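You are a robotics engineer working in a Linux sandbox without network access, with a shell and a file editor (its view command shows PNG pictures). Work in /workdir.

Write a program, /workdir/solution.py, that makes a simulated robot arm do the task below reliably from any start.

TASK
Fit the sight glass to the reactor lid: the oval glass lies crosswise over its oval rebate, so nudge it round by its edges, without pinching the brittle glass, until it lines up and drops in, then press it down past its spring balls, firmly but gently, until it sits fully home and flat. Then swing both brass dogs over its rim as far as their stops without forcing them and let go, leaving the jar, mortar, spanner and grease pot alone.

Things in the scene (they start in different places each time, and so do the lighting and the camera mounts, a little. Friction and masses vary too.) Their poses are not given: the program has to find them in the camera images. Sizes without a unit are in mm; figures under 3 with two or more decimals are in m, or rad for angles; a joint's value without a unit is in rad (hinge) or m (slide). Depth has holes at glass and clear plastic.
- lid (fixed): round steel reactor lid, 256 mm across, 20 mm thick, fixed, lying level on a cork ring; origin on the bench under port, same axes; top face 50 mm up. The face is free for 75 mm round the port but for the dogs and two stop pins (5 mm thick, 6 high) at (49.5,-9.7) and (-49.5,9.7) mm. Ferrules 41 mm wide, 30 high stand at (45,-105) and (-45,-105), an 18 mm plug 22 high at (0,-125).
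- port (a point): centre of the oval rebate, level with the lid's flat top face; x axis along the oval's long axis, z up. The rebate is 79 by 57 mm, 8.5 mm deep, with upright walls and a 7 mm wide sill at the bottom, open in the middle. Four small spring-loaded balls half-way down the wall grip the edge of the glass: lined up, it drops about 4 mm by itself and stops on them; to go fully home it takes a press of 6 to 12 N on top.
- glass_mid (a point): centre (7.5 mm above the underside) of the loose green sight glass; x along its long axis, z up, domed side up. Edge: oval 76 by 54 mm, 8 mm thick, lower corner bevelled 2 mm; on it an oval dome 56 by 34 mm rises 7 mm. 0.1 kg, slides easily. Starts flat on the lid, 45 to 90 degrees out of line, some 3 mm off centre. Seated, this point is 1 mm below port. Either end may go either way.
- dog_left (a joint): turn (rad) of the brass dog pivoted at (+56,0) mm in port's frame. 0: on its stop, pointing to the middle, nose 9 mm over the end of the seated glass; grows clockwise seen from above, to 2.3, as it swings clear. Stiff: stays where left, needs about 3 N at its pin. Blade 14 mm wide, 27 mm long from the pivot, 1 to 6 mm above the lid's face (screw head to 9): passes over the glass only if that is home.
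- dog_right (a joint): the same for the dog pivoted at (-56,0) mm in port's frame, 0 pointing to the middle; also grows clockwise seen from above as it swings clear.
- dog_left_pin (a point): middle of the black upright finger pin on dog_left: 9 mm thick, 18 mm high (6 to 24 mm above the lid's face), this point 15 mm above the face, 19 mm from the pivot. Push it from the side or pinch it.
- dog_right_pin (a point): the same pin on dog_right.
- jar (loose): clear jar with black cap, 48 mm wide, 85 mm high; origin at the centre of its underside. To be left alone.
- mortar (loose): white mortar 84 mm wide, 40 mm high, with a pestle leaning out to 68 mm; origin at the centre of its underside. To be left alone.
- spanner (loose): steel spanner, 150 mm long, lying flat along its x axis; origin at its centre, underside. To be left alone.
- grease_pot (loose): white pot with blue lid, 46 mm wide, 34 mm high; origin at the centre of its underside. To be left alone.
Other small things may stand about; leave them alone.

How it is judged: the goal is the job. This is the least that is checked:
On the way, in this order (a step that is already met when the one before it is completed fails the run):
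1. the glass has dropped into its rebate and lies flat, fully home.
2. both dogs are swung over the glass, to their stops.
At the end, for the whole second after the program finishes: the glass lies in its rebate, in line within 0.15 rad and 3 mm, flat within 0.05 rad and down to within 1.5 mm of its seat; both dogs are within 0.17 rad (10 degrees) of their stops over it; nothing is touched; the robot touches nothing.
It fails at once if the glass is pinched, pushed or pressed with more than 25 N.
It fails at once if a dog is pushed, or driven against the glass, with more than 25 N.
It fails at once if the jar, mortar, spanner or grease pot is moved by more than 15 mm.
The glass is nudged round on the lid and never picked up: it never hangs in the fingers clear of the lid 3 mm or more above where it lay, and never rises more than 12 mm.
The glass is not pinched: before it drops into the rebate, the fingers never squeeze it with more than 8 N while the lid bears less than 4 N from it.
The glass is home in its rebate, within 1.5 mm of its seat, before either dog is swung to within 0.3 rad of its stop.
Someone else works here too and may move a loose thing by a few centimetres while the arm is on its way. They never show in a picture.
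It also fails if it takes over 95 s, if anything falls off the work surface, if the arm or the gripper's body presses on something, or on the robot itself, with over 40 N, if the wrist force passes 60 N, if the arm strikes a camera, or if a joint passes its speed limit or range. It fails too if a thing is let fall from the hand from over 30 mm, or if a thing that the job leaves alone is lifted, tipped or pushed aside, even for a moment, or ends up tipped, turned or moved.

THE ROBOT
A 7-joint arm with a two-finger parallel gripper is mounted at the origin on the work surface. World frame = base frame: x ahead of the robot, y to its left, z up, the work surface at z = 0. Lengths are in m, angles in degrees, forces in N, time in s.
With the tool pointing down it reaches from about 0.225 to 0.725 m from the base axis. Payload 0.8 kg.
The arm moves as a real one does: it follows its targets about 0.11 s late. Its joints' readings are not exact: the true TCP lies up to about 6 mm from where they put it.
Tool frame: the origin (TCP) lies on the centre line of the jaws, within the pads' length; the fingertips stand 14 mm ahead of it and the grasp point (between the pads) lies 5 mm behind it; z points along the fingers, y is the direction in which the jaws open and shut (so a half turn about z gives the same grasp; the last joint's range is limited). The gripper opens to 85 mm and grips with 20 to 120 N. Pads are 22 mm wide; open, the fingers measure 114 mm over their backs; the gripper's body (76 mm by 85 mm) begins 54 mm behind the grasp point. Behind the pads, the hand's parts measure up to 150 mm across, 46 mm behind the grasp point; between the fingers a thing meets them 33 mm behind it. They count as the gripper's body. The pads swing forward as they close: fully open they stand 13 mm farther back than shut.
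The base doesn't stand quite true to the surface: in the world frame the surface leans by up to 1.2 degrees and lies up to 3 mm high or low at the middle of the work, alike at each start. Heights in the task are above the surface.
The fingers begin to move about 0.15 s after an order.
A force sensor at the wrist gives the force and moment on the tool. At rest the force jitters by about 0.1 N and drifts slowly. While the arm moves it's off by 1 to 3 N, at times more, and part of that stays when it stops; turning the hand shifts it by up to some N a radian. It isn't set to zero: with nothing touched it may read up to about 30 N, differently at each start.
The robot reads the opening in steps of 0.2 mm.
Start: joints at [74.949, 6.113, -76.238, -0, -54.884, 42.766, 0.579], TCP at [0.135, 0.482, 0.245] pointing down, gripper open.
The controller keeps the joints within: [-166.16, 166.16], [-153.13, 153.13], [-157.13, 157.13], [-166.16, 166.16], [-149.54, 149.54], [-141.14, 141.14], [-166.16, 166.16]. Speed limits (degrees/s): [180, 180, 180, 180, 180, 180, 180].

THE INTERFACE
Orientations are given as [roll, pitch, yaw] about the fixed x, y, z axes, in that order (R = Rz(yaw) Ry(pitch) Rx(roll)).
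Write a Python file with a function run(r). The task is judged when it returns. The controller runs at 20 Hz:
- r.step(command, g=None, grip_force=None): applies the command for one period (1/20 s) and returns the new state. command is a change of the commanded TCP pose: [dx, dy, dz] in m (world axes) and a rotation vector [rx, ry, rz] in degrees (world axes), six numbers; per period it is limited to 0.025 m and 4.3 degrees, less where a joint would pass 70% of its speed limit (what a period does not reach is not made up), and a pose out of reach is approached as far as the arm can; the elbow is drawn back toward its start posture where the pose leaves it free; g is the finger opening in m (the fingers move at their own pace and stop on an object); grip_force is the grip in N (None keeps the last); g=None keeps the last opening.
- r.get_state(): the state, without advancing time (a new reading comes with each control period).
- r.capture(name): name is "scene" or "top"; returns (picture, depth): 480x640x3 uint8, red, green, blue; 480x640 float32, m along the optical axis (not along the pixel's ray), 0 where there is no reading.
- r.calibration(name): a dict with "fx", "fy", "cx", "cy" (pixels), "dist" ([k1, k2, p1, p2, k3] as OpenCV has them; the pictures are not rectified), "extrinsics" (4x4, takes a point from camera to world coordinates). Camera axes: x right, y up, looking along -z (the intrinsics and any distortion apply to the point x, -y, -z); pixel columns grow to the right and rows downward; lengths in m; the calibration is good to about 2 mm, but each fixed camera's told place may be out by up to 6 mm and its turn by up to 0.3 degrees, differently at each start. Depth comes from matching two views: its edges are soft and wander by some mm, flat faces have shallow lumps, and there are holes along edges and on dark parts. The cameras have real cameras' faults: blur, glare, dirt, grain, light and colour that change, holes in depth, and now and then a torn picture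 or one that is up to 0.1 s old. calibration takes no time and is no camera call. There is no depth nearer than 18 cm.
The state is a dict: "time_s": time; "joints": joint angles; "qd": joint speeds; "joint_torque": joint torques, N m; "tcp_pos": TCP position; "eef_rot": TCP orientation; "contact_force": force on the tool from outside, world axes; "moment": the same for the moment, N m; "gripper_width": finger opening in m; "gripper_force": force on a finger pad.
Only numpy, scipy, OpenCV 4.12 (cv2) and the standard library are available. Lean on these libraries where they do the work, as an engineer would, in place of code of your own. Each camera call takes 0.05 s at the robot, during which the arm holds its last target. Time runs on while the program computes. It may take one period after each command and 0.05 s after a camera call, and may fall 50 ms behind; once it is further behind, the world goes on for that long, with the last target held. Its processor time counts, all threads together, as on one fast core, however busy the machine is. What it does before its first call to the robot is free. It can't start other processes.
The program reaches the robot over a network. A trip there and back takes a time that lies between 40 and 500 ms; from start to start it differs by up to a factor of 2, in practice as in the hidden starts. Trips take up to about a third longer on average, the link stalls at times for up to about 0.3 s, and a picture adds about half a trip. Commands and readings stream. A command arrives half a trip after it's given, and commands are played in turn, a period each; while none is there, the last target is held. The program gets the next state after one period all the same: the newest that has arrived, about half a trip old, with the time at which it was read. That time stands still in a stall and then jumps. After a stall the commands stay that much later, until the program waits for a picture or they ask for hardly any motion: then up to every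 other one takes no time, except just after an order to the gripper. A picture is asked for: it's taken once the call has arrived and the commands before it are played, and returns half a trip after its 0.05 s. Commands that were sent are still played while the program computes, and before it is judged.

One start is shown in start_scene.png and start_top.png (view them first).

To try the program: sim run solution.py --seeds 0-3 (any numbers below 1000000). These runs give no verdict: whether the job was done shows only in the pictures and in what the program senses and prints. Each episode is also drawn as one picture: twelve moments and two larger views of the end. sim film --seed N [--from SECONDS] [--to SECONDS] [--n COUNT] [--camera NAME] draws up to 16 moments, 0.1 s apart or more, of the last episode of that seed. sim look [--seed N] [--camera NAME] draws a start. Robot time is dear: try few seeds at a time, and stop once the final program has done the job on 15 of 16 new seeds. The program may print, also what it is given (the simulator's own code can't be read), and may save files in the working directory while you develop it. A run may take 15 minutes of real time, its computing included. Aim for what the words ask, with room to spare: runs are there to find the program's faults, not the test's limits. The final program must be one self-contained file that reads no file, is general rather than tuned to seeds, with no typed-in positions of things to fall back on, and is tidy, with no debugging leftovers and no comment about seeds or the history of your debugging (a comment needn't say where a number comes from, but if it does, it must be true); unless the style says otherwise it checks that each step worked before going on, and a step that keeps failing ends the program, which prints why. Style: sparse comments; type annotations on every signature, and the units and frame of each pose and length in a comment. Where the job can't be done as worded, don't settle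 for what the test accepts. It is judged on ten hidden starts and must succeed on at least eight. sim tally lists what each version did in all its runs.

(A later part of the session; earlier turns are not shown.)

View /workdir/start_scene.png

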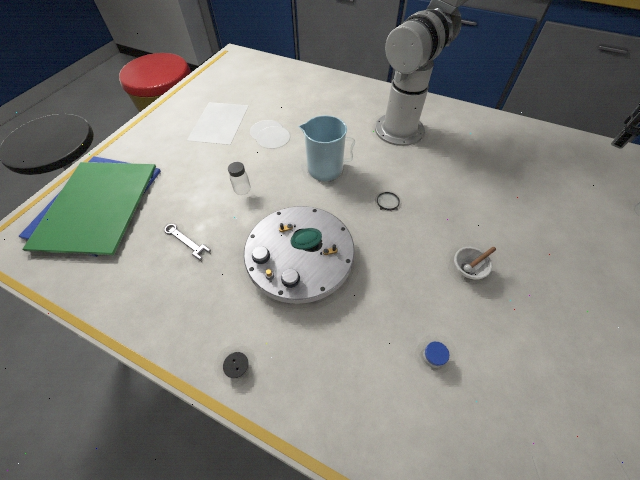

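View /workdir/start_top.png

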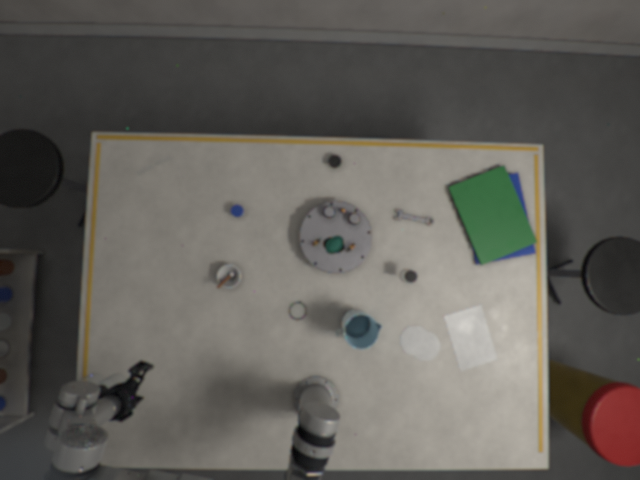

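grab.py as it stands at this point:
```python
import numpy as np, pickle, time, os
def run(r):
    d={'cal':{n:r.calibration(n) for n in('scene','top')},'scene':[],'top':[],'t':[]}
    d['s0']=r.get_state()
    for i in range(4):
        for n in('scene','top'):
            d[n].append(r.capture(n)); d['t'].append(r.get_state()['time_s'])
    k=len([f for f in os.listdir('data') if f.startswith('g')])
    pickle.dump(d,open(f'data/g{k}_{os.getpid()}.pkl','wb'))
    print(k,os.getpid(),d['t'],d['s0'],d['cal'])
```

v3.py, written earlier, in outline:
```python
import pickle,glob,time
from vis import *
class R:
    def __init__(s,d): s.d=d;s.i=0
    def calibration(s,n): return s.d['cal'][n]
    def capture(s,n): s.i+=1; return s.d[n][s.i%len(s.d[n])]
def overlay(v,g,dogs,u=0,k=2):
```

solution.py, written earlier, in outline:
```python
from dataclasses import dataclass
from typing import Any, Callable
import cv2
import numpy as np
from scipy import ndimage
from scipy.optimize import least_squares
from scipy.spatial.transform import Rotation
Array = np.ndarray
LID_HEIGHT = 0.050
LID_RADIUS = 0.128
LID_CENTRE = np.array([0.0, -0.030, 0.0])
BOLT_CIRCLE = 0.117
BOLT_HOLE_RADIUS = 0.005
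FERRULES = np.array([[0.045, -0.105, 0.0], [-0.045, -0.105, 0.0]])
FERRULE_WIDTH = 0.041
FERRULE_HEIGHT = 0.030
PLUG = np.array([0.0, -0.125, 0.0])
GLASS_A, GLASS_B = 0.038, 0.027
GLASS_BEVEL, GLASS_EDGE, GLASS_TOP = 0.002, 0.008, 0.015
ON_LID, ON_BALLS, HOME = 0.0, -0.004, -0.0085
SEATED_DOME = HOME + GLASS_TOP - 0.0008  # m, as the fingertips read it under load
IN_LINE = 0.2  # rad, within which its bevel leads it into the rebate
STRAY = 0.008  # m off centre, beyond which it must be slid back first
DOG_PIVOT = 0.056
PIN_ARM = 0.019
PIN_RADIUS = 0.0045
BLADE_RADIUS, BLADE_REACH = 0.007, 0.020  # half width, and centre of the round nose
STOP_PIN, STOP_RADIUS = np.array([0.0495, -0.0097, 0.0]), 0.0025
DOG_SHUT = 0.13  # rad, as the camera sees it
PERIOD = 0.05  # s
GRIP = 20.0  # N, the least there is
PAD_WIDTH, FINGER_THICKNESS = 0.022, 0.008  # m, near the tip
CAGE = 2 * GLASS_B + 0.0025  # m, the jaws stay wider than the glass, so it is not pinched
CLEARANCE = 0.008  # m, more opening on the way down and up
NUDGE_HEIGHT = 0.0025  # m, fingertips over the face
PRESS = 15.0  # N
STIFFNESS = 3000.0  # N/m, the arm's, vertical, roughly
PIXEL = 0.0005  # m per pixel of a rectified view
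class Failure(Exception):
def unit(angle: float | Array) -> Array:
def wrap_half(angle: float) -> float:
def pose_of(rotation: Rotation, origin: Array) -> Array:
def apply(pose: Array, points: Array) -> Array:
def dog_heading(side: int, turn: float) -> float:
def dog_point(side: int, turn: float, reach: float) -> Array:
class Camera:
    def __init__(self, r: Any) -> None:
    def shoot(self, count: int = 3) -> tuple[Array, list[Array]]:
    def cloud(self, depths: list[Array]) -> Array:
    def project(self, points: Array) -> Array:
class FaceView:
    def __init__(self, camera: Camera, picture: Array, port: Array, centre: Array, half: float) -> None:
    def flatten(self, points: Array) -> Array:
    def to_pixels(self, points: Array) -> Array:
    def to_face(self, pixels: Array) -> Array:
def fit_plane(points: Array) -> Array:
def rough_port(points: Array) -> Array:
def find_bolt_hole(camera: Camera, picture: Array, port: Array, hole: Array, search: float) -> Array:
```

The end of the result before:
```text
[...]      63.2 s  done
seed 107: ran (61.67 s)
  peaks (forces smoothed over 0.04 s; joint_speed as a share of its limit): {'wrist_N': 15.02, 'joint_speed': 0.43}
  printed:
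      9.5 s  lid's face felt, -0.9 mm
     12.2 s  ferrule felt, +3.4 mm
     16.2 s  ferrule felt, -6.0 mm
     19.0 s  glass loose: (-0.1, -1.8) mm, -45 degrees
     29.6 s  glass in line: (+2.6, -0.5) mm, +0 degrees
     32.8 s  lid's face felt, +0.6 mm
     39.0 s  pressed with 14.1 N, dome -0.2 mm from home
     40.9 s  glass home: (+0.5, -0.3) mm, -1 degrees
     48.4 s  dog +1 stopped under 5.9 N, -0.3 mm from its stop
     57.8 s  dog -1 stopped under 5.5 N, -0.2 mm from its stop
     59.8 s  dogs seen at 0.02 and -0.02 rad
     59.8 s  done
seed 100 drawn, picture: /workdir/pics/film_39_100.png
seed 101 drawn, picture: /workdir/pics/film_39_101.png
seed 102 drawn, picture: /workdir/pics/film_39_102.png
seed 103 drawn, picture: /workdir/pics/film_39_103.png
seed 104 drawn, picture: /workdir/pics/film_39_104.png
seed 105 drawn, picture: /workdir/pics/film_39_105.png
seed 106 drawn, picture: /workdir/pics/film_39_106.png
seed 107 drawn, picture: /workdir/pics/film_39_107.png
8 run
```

```bash
cd /workdir; sim run solution.py --seeds 108-115 | grep -v -E "ferrule felt|face felt|drawn"; python3 - <<'E'
import cv2,glob,numpy as np
T=[]
for s in range(100,116):
    im=cv2.imread(glob.glob(f'pics/film_*_{s}.png')[0])[675:,600:]
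    f=im.astype(int); m=((f[...,1]-f[...,2]>12)&(f[...,1]-f[...,0]>3)&(f[...,1]-f[...,0]<32)).astype(np.uint8); m[:170]=0;m[290:]=0;m[:,:230]=0;m[:,400:]=0
    m=cv2.morphologyEx(m,cv2.MORPH_OPEN,np.ones((5,5)));n,l,st,c=cv2.connectedComponentsWithStats(m);x,y=c[1+st[1:,4].argmax()].astype(int)
    t=cv2.resize(im[y-40:y+35,x-45:x+45],None,fx=5,fy=5,interpolation=cv2.INTER_CUBIC);cv2.putText(t,str(s),(5,25),0,.8,(0,255,255),2);T.append(t)
cv2.imwrite('a.png',np.vstack([np.hstack(T[i:i+4]) for i in range(0,16,4)]))
E
cp pics/film_*_113.png b.png; sim tally | tail -20
```

View /workdir/a.png

View /workdir/b.png

```text
seed 108: ran (63.83 s)
  peaks (forces smoothed over 0.04 s; joint_speed as a share of its limit): {'wrist_N': 14.63, 'joint_speed': 0.46}
  printed:
     19.1 s  glass loose: (-1.6, -2.4) mm, -54 degrees
     30.1 s  glass in line: (+2.3, -1.2) mm, +2 degrees
     39.6 s  pressed with 14.3 N, dome -0.2 mm from home
     41.5 s  glass home: (+0.7, -0.6) mm, -0 degrees
     50.6 s  dog +1 stopped under 6.6 N, -0.0 mm from its stop
     60.0 s  dog -1 stopped under 6.1 N, -0.5 mm from its stop
     62.1 s  dogs seen at 0.00 and -0.02 rad
     62.1 s  done
seed 109: ran (21.36 s)
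  peaks (forces smoothed over 0.04 s; joint_speed as a share of its limit): {'wrist_N': 10.35, 'joint_speed': 0.43}
  printed:
    trying again: the green outline is not the glass's
    trying again: the green outline is not the glass's
    stopped: the green outline is not the glass's
seed 110: ran (63.69 s)
  peaks (forces smoothed over 0.04 s; joint_speed as a share of its limit): {'wrist_N': 14.73, 'joint_speed': 0.45}
  printed:
     18.6 s  glass loose: (-1.8, +2.2) mm, -72 degrees
     30.7 s  glass in line: (+1.4, -1.6) mm, +3 degrees
     40.2 s  pressed with 14.3 N, dome -0.6 mm from home
     42.1 s  glass home: (+0.4, -1.0) mm, -1 degrees
     50.8 s  dog +1 stopped under 5.9 N, +0.2 mm from its stop
     59.9 s  dog -1 stopped under 6.0 N, -0.6 mm from its stop
     62.0 s  dogs seen at 0.02 and -0.02 rad
     62.0 s  done
seed 111: ran (61.67 s)
  peaks (forces smoothed over 0.04 s; joint_speed as a share of its limit): {'wrist_N': 14.86, 'joint_speed': 0.43}
  printed:
     18.9 s  glass loose: (+1.0, -1.7) mm, -46 degrees
     29.6 s  glass in line: (+1.0, -1.6) mm, +3 degrees
     38.8 s  pressed with 14.3 N, dome -0.4 mm from home
     40.7 s  glass home: (-0.2, -0.2) mm, -1 degrees
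     48.5 s  dog +1 stopped under 6.0 N, -0.4 mm from its stop
     57.7 s  dog -1 stopped under 6.2 N, -0.2 mm from its stop
     59.8 s  dogs seen at 0.00 and -0.06 rad
     59.8 s  done
seed 112: ran (62.83 s)
  peaks (forces smoothed over 0.04 s; joint_speed as a share of its limit): {'wrist_N': 14.88, 'joint_speed': 0.43}
  printed:
     19.1 s  glass loose: (-2.5, -0.1) mm, +68 degrees
     30.7 s  glass in line: (+1.6, -1.1) mm, +1 degrees
     40.0 s  pressed with 14.2 N, dome -0.3 mm from home
     41.9 s  glass home: (+0.6, -0.3) mm, -0 degrees
     49.9 s  dog +1 stopped under 6.3 N, -0.4 mm from its stop
     59.0 s  dog -1 stopped under 6.2 N, -0.5 mm from its stop
     61.1 s  dogs seen at 0.04 and -0.04 rad
     61.1 s  done
seed 113: ran (21.4 s)
  peaks (forces smoothed over 0.04 s; joint_speed as a share of its limit): {'wrist_N': 7.42, 'joint_speed': 0.42}
  printed:
    trying again: the green outline is not the glass's
    trying again: the green outline is not the glass's
    stopped: the green outline is not the glass's
seed 114: ran (66.09 s)
  peaks (forces smoothed over 0.04 s; joint_speed as a share of its limit): {'wrist_N': 14.53, 'joint_speed': 0.45}
  printed:
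     18.8 s  glass loose: (+0.8, +0.9) mm, -89 degrees
     33.0 s  glass in line: (+1.8, -2.0) mm, +2 degrees
     42.2 s  pressed with 14.1 N, dome -0.3 mm from home
     44.0 s  glass home: (+0.7, -1.0) mm, -2 degrees
     53.6 s  dog +1 stopped under 5.7 N, -0.3 mm from its stop
     62.4 s  dog -1 stopped under 5.8 N, -0.3 mm from its stop
     64.4 s  dogs seen at 0.02 and 0.00 rad
     64.4 s  done
seed 115: ran (65.92 s)
  peaks (forces smoothed over 0.04 s; joint_speed as a share of its limit): {'wrist_N': 14.64, 'joint_speed': 0.43}
  printed:
     19.6 s  glass loose: (-3.0, -2.3) mm, +81 degrees
     33.2 s  glass in line: (-0.7, -2.1) mm, -2 degrees
     42.6 s  pressed with 14.1 N, dome -0.3 mm from home
     44.5 s  glass home: (-0.4, -0.8) mm, +0 degrees
     52.8 s  dog +1 stopped under 5.9 N, -0.3 mm from its stop
     62.0 s  dog -1 stopped under 6.0 N, -0.2 mm from its stop
     64.1 s  dogs seen at 0.00 and 0.00 rad
     64.1 s  done
8 run
version 1, grab.py: 6 runs, on seeds 0-5; peak wrist force 0 N, highest fall 0 mm, largest shift of a thing to be left alone 0 mm
version 2, exp1.py: 1 runs, on seeds 0; peak wrist force 14 N, highest fall 0 mm, largest shift of a thing to be left alone 0 mm
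version 3, dev.py: 1 runs, on seeds 0; peak wrist force 14 N, highest fall 0 mm, largest shift of a thing to be left alone 0 mm
version 4, dev.py: 4 runs, on seeds 0-3; peak wrist force 18 N, highest fall 0 mm, largest shift of a thing to be left alone 0 mm
version 5, dev.py: 8 runs, on seeds 4-11; peak wrist force 18 N, highest fall 0 mm, largest shift of a thing to be left alone 0 mm
version 6, dev.py: 4 runs, on seeds 4,8-10; peak wrist force 15 N, highest fall 9 mm, largest shift of a thing to be left alone 0 mm
version 7, dev.py: 3 runs, on seeds 4,8-9; peak wrist force 15 N, highest fall 0 mm, largest shift of a thing to be left alone 0 mm
version 8, dev.py: 2 runs, on seeds 4,8; peak wrist force 16 N, highest fall 0 mm, largest shift of a thing to be left alone 0 mm
version 9, dev.py: 2 runs, on seeds 4,8; peak wrist force 15 N, highest fall 0 mm, largest shift of a thing to be left alone 0 mm
version 10, solution.py as it stands: 16 runs, on seeds 100-115; peak wrist force 15 N, highest fall 0 mm, largest shift of a thing to be left alone 0 mm
```

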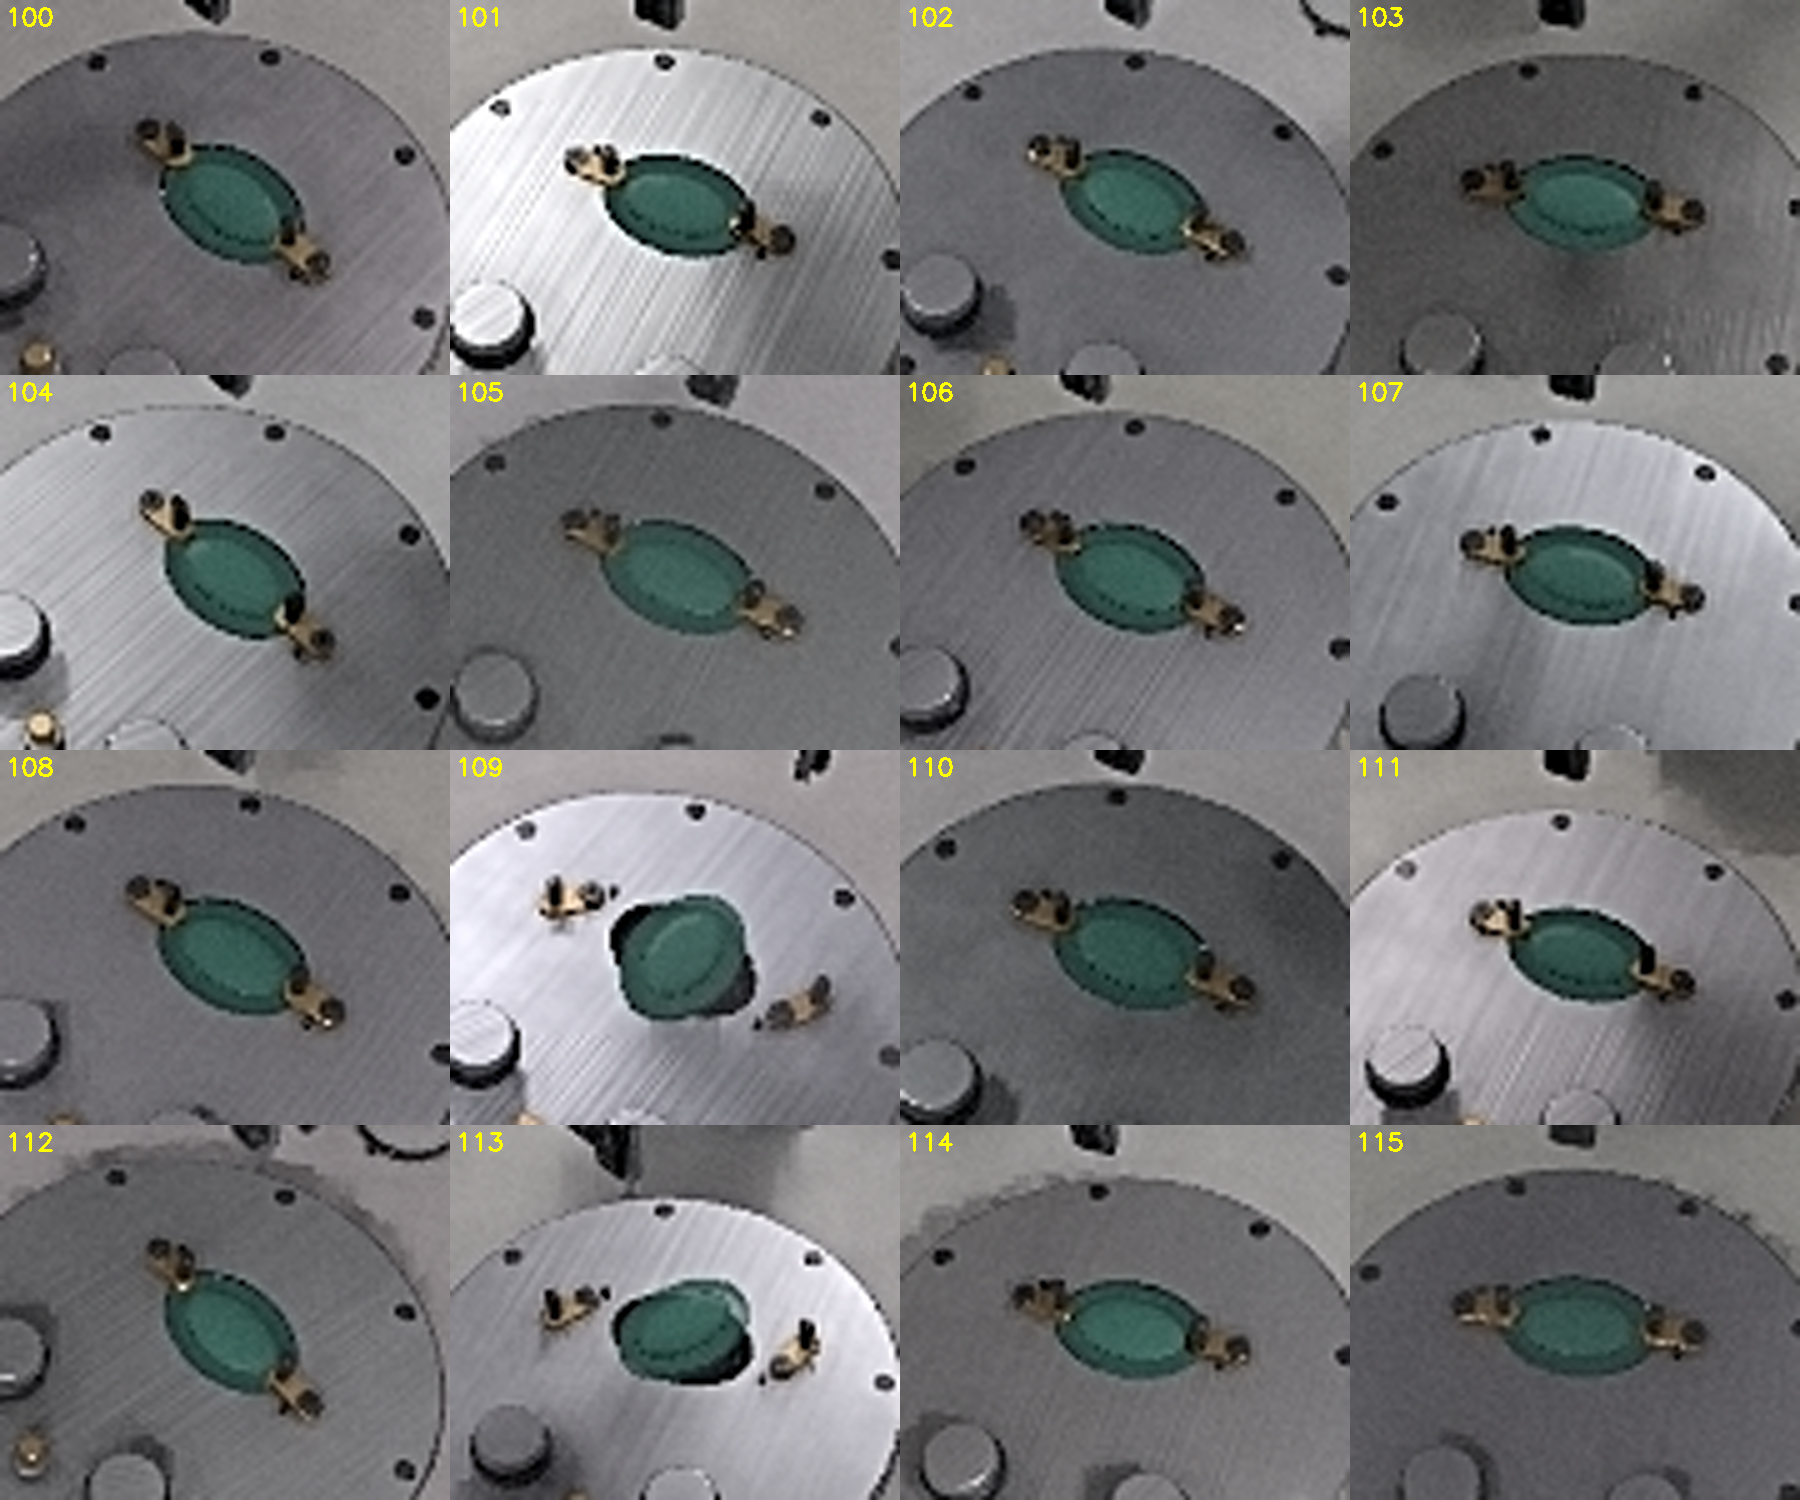

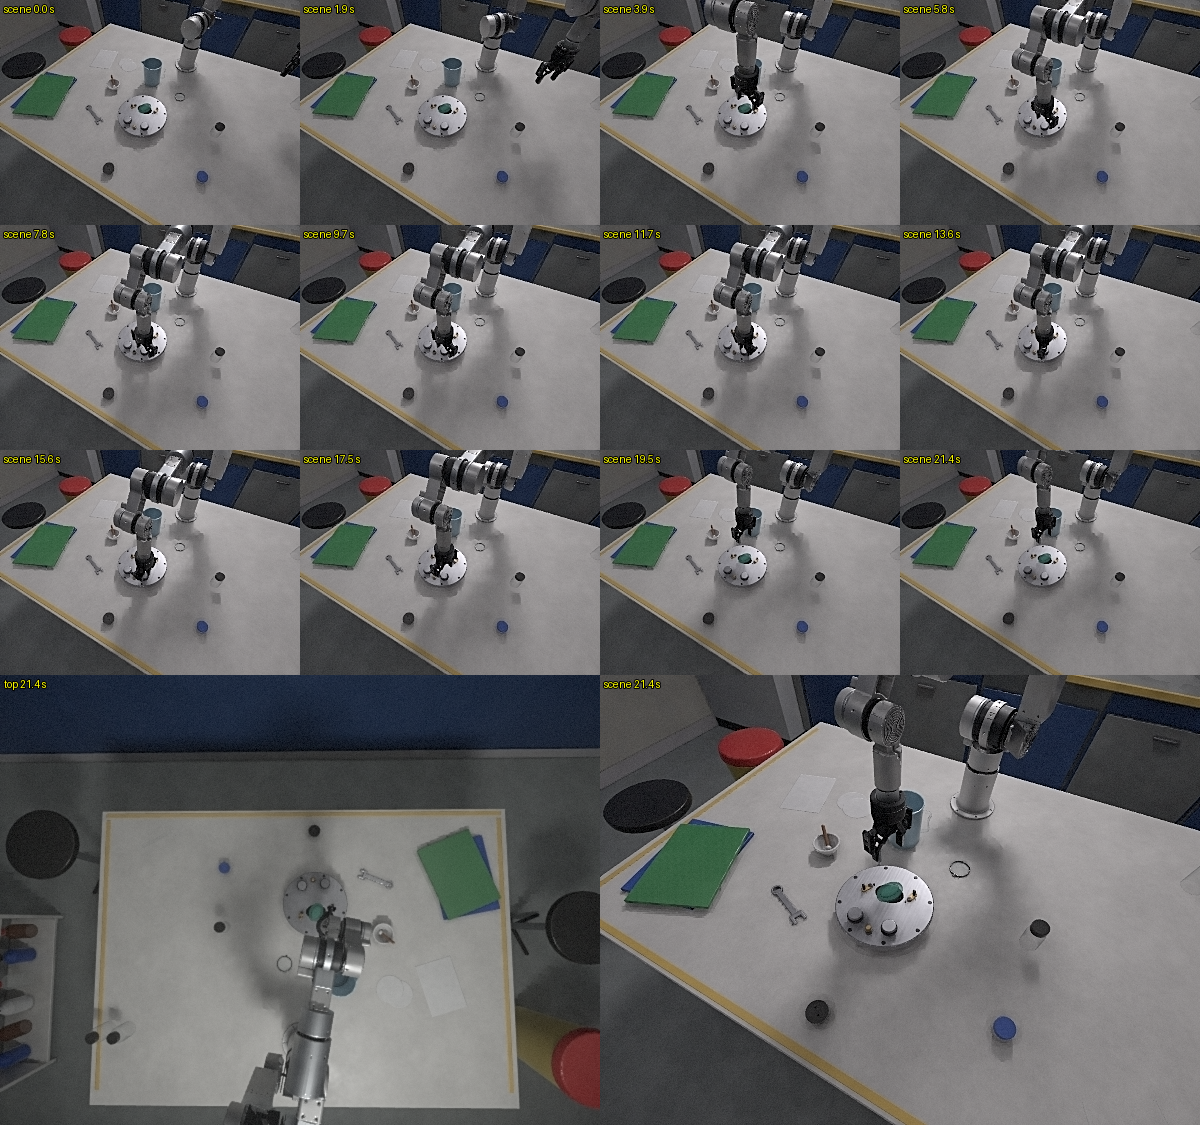

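```bash
cd /workdir; cat solution.py wrap.txt > dev.py; sim run dev.py --seeds 109,113 | grep data/; cat > grab.py <<'E'
import pickle,os
def run(r):
    d={'cal':{'scene':r.calibration('scene')},'scene':[r.capture('scene') for i in range(3)]}
    pickle.dump(d,open('data/g9_%d.pkl'%int(d['cal']['scene']['extrinsics'][0,3]*1e6%1e5),'wb'))
E
sim run grab.py --seeds 200-229 | tail -1
cat > l7.py <<'E'
import pickle,glob,os
from v3 import R
from solution import *
V=[]
for f in sorted(glob.glob('data/[rg]*.pkl'),key=os.path.getmtime):
    d=pickle.load(open(f,'rb'))
    if 'data/r' in f:
        log,pics,cal=d; d={'cal':{'scene':cal},'scene':[p[1] for p in pics[:3]]}; ims=[np.median([p[1][0] for p in pics[i:i+3]],0).astype(np.float32) for i in range(0,min(len(pics),12 if len(pics)==15 else 6),3)]
    else: ims=None
    c=Camera(R(d)); im,D=c.shoot()
    try: port=find_port(c,im,D)
    except Failure as e: print(f,e); continue
    n=refine_port(c,im,port,.005)[1]
    if n<8: print(f,'holes',n)
    for i,m in enumerate(ims or [im]): V.append((f,i,FaceView(c,m,port,np.zeros(3),.11)))
pickle.dump(V,open('data/views.bin','wb'))
bad=[]
for f,i,v in V:
    try: find_glass(v,[0,0,-.006,HOME][i]); find_dogs(v)
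    except Failure as e: print(f,i,e); bad.append(v)
T=[np.vstack([np.clip(v.rgb[...,::-1]*150,0,255),np.dstack([np.clip(100+400*(v.rgb[...,1]-v.rgb[...,0]),0,255)]*3)]) for v in bad[:4]]
if T: cv2.imwrite('a.png',np.hstack(T).astype(np.uint8))
E
python3 l7.py
```

View /workdir/a.png

```text
    data/r13524.pkl
    data/r24944.pkl
30 run
data/r24944.pkl 0 the green outline is not the glass's
data/r24944.pkl 1 the green outline is not the glass's
data/r13524.pkl 0 the green outline is not the glass's
data/r13524.pkl 1 the green outline is not the glass's
data/g9_1513.pkl 0 the green outline is not the glass's
data/g9_4897.pkl 0 a dog is not to be seen
```

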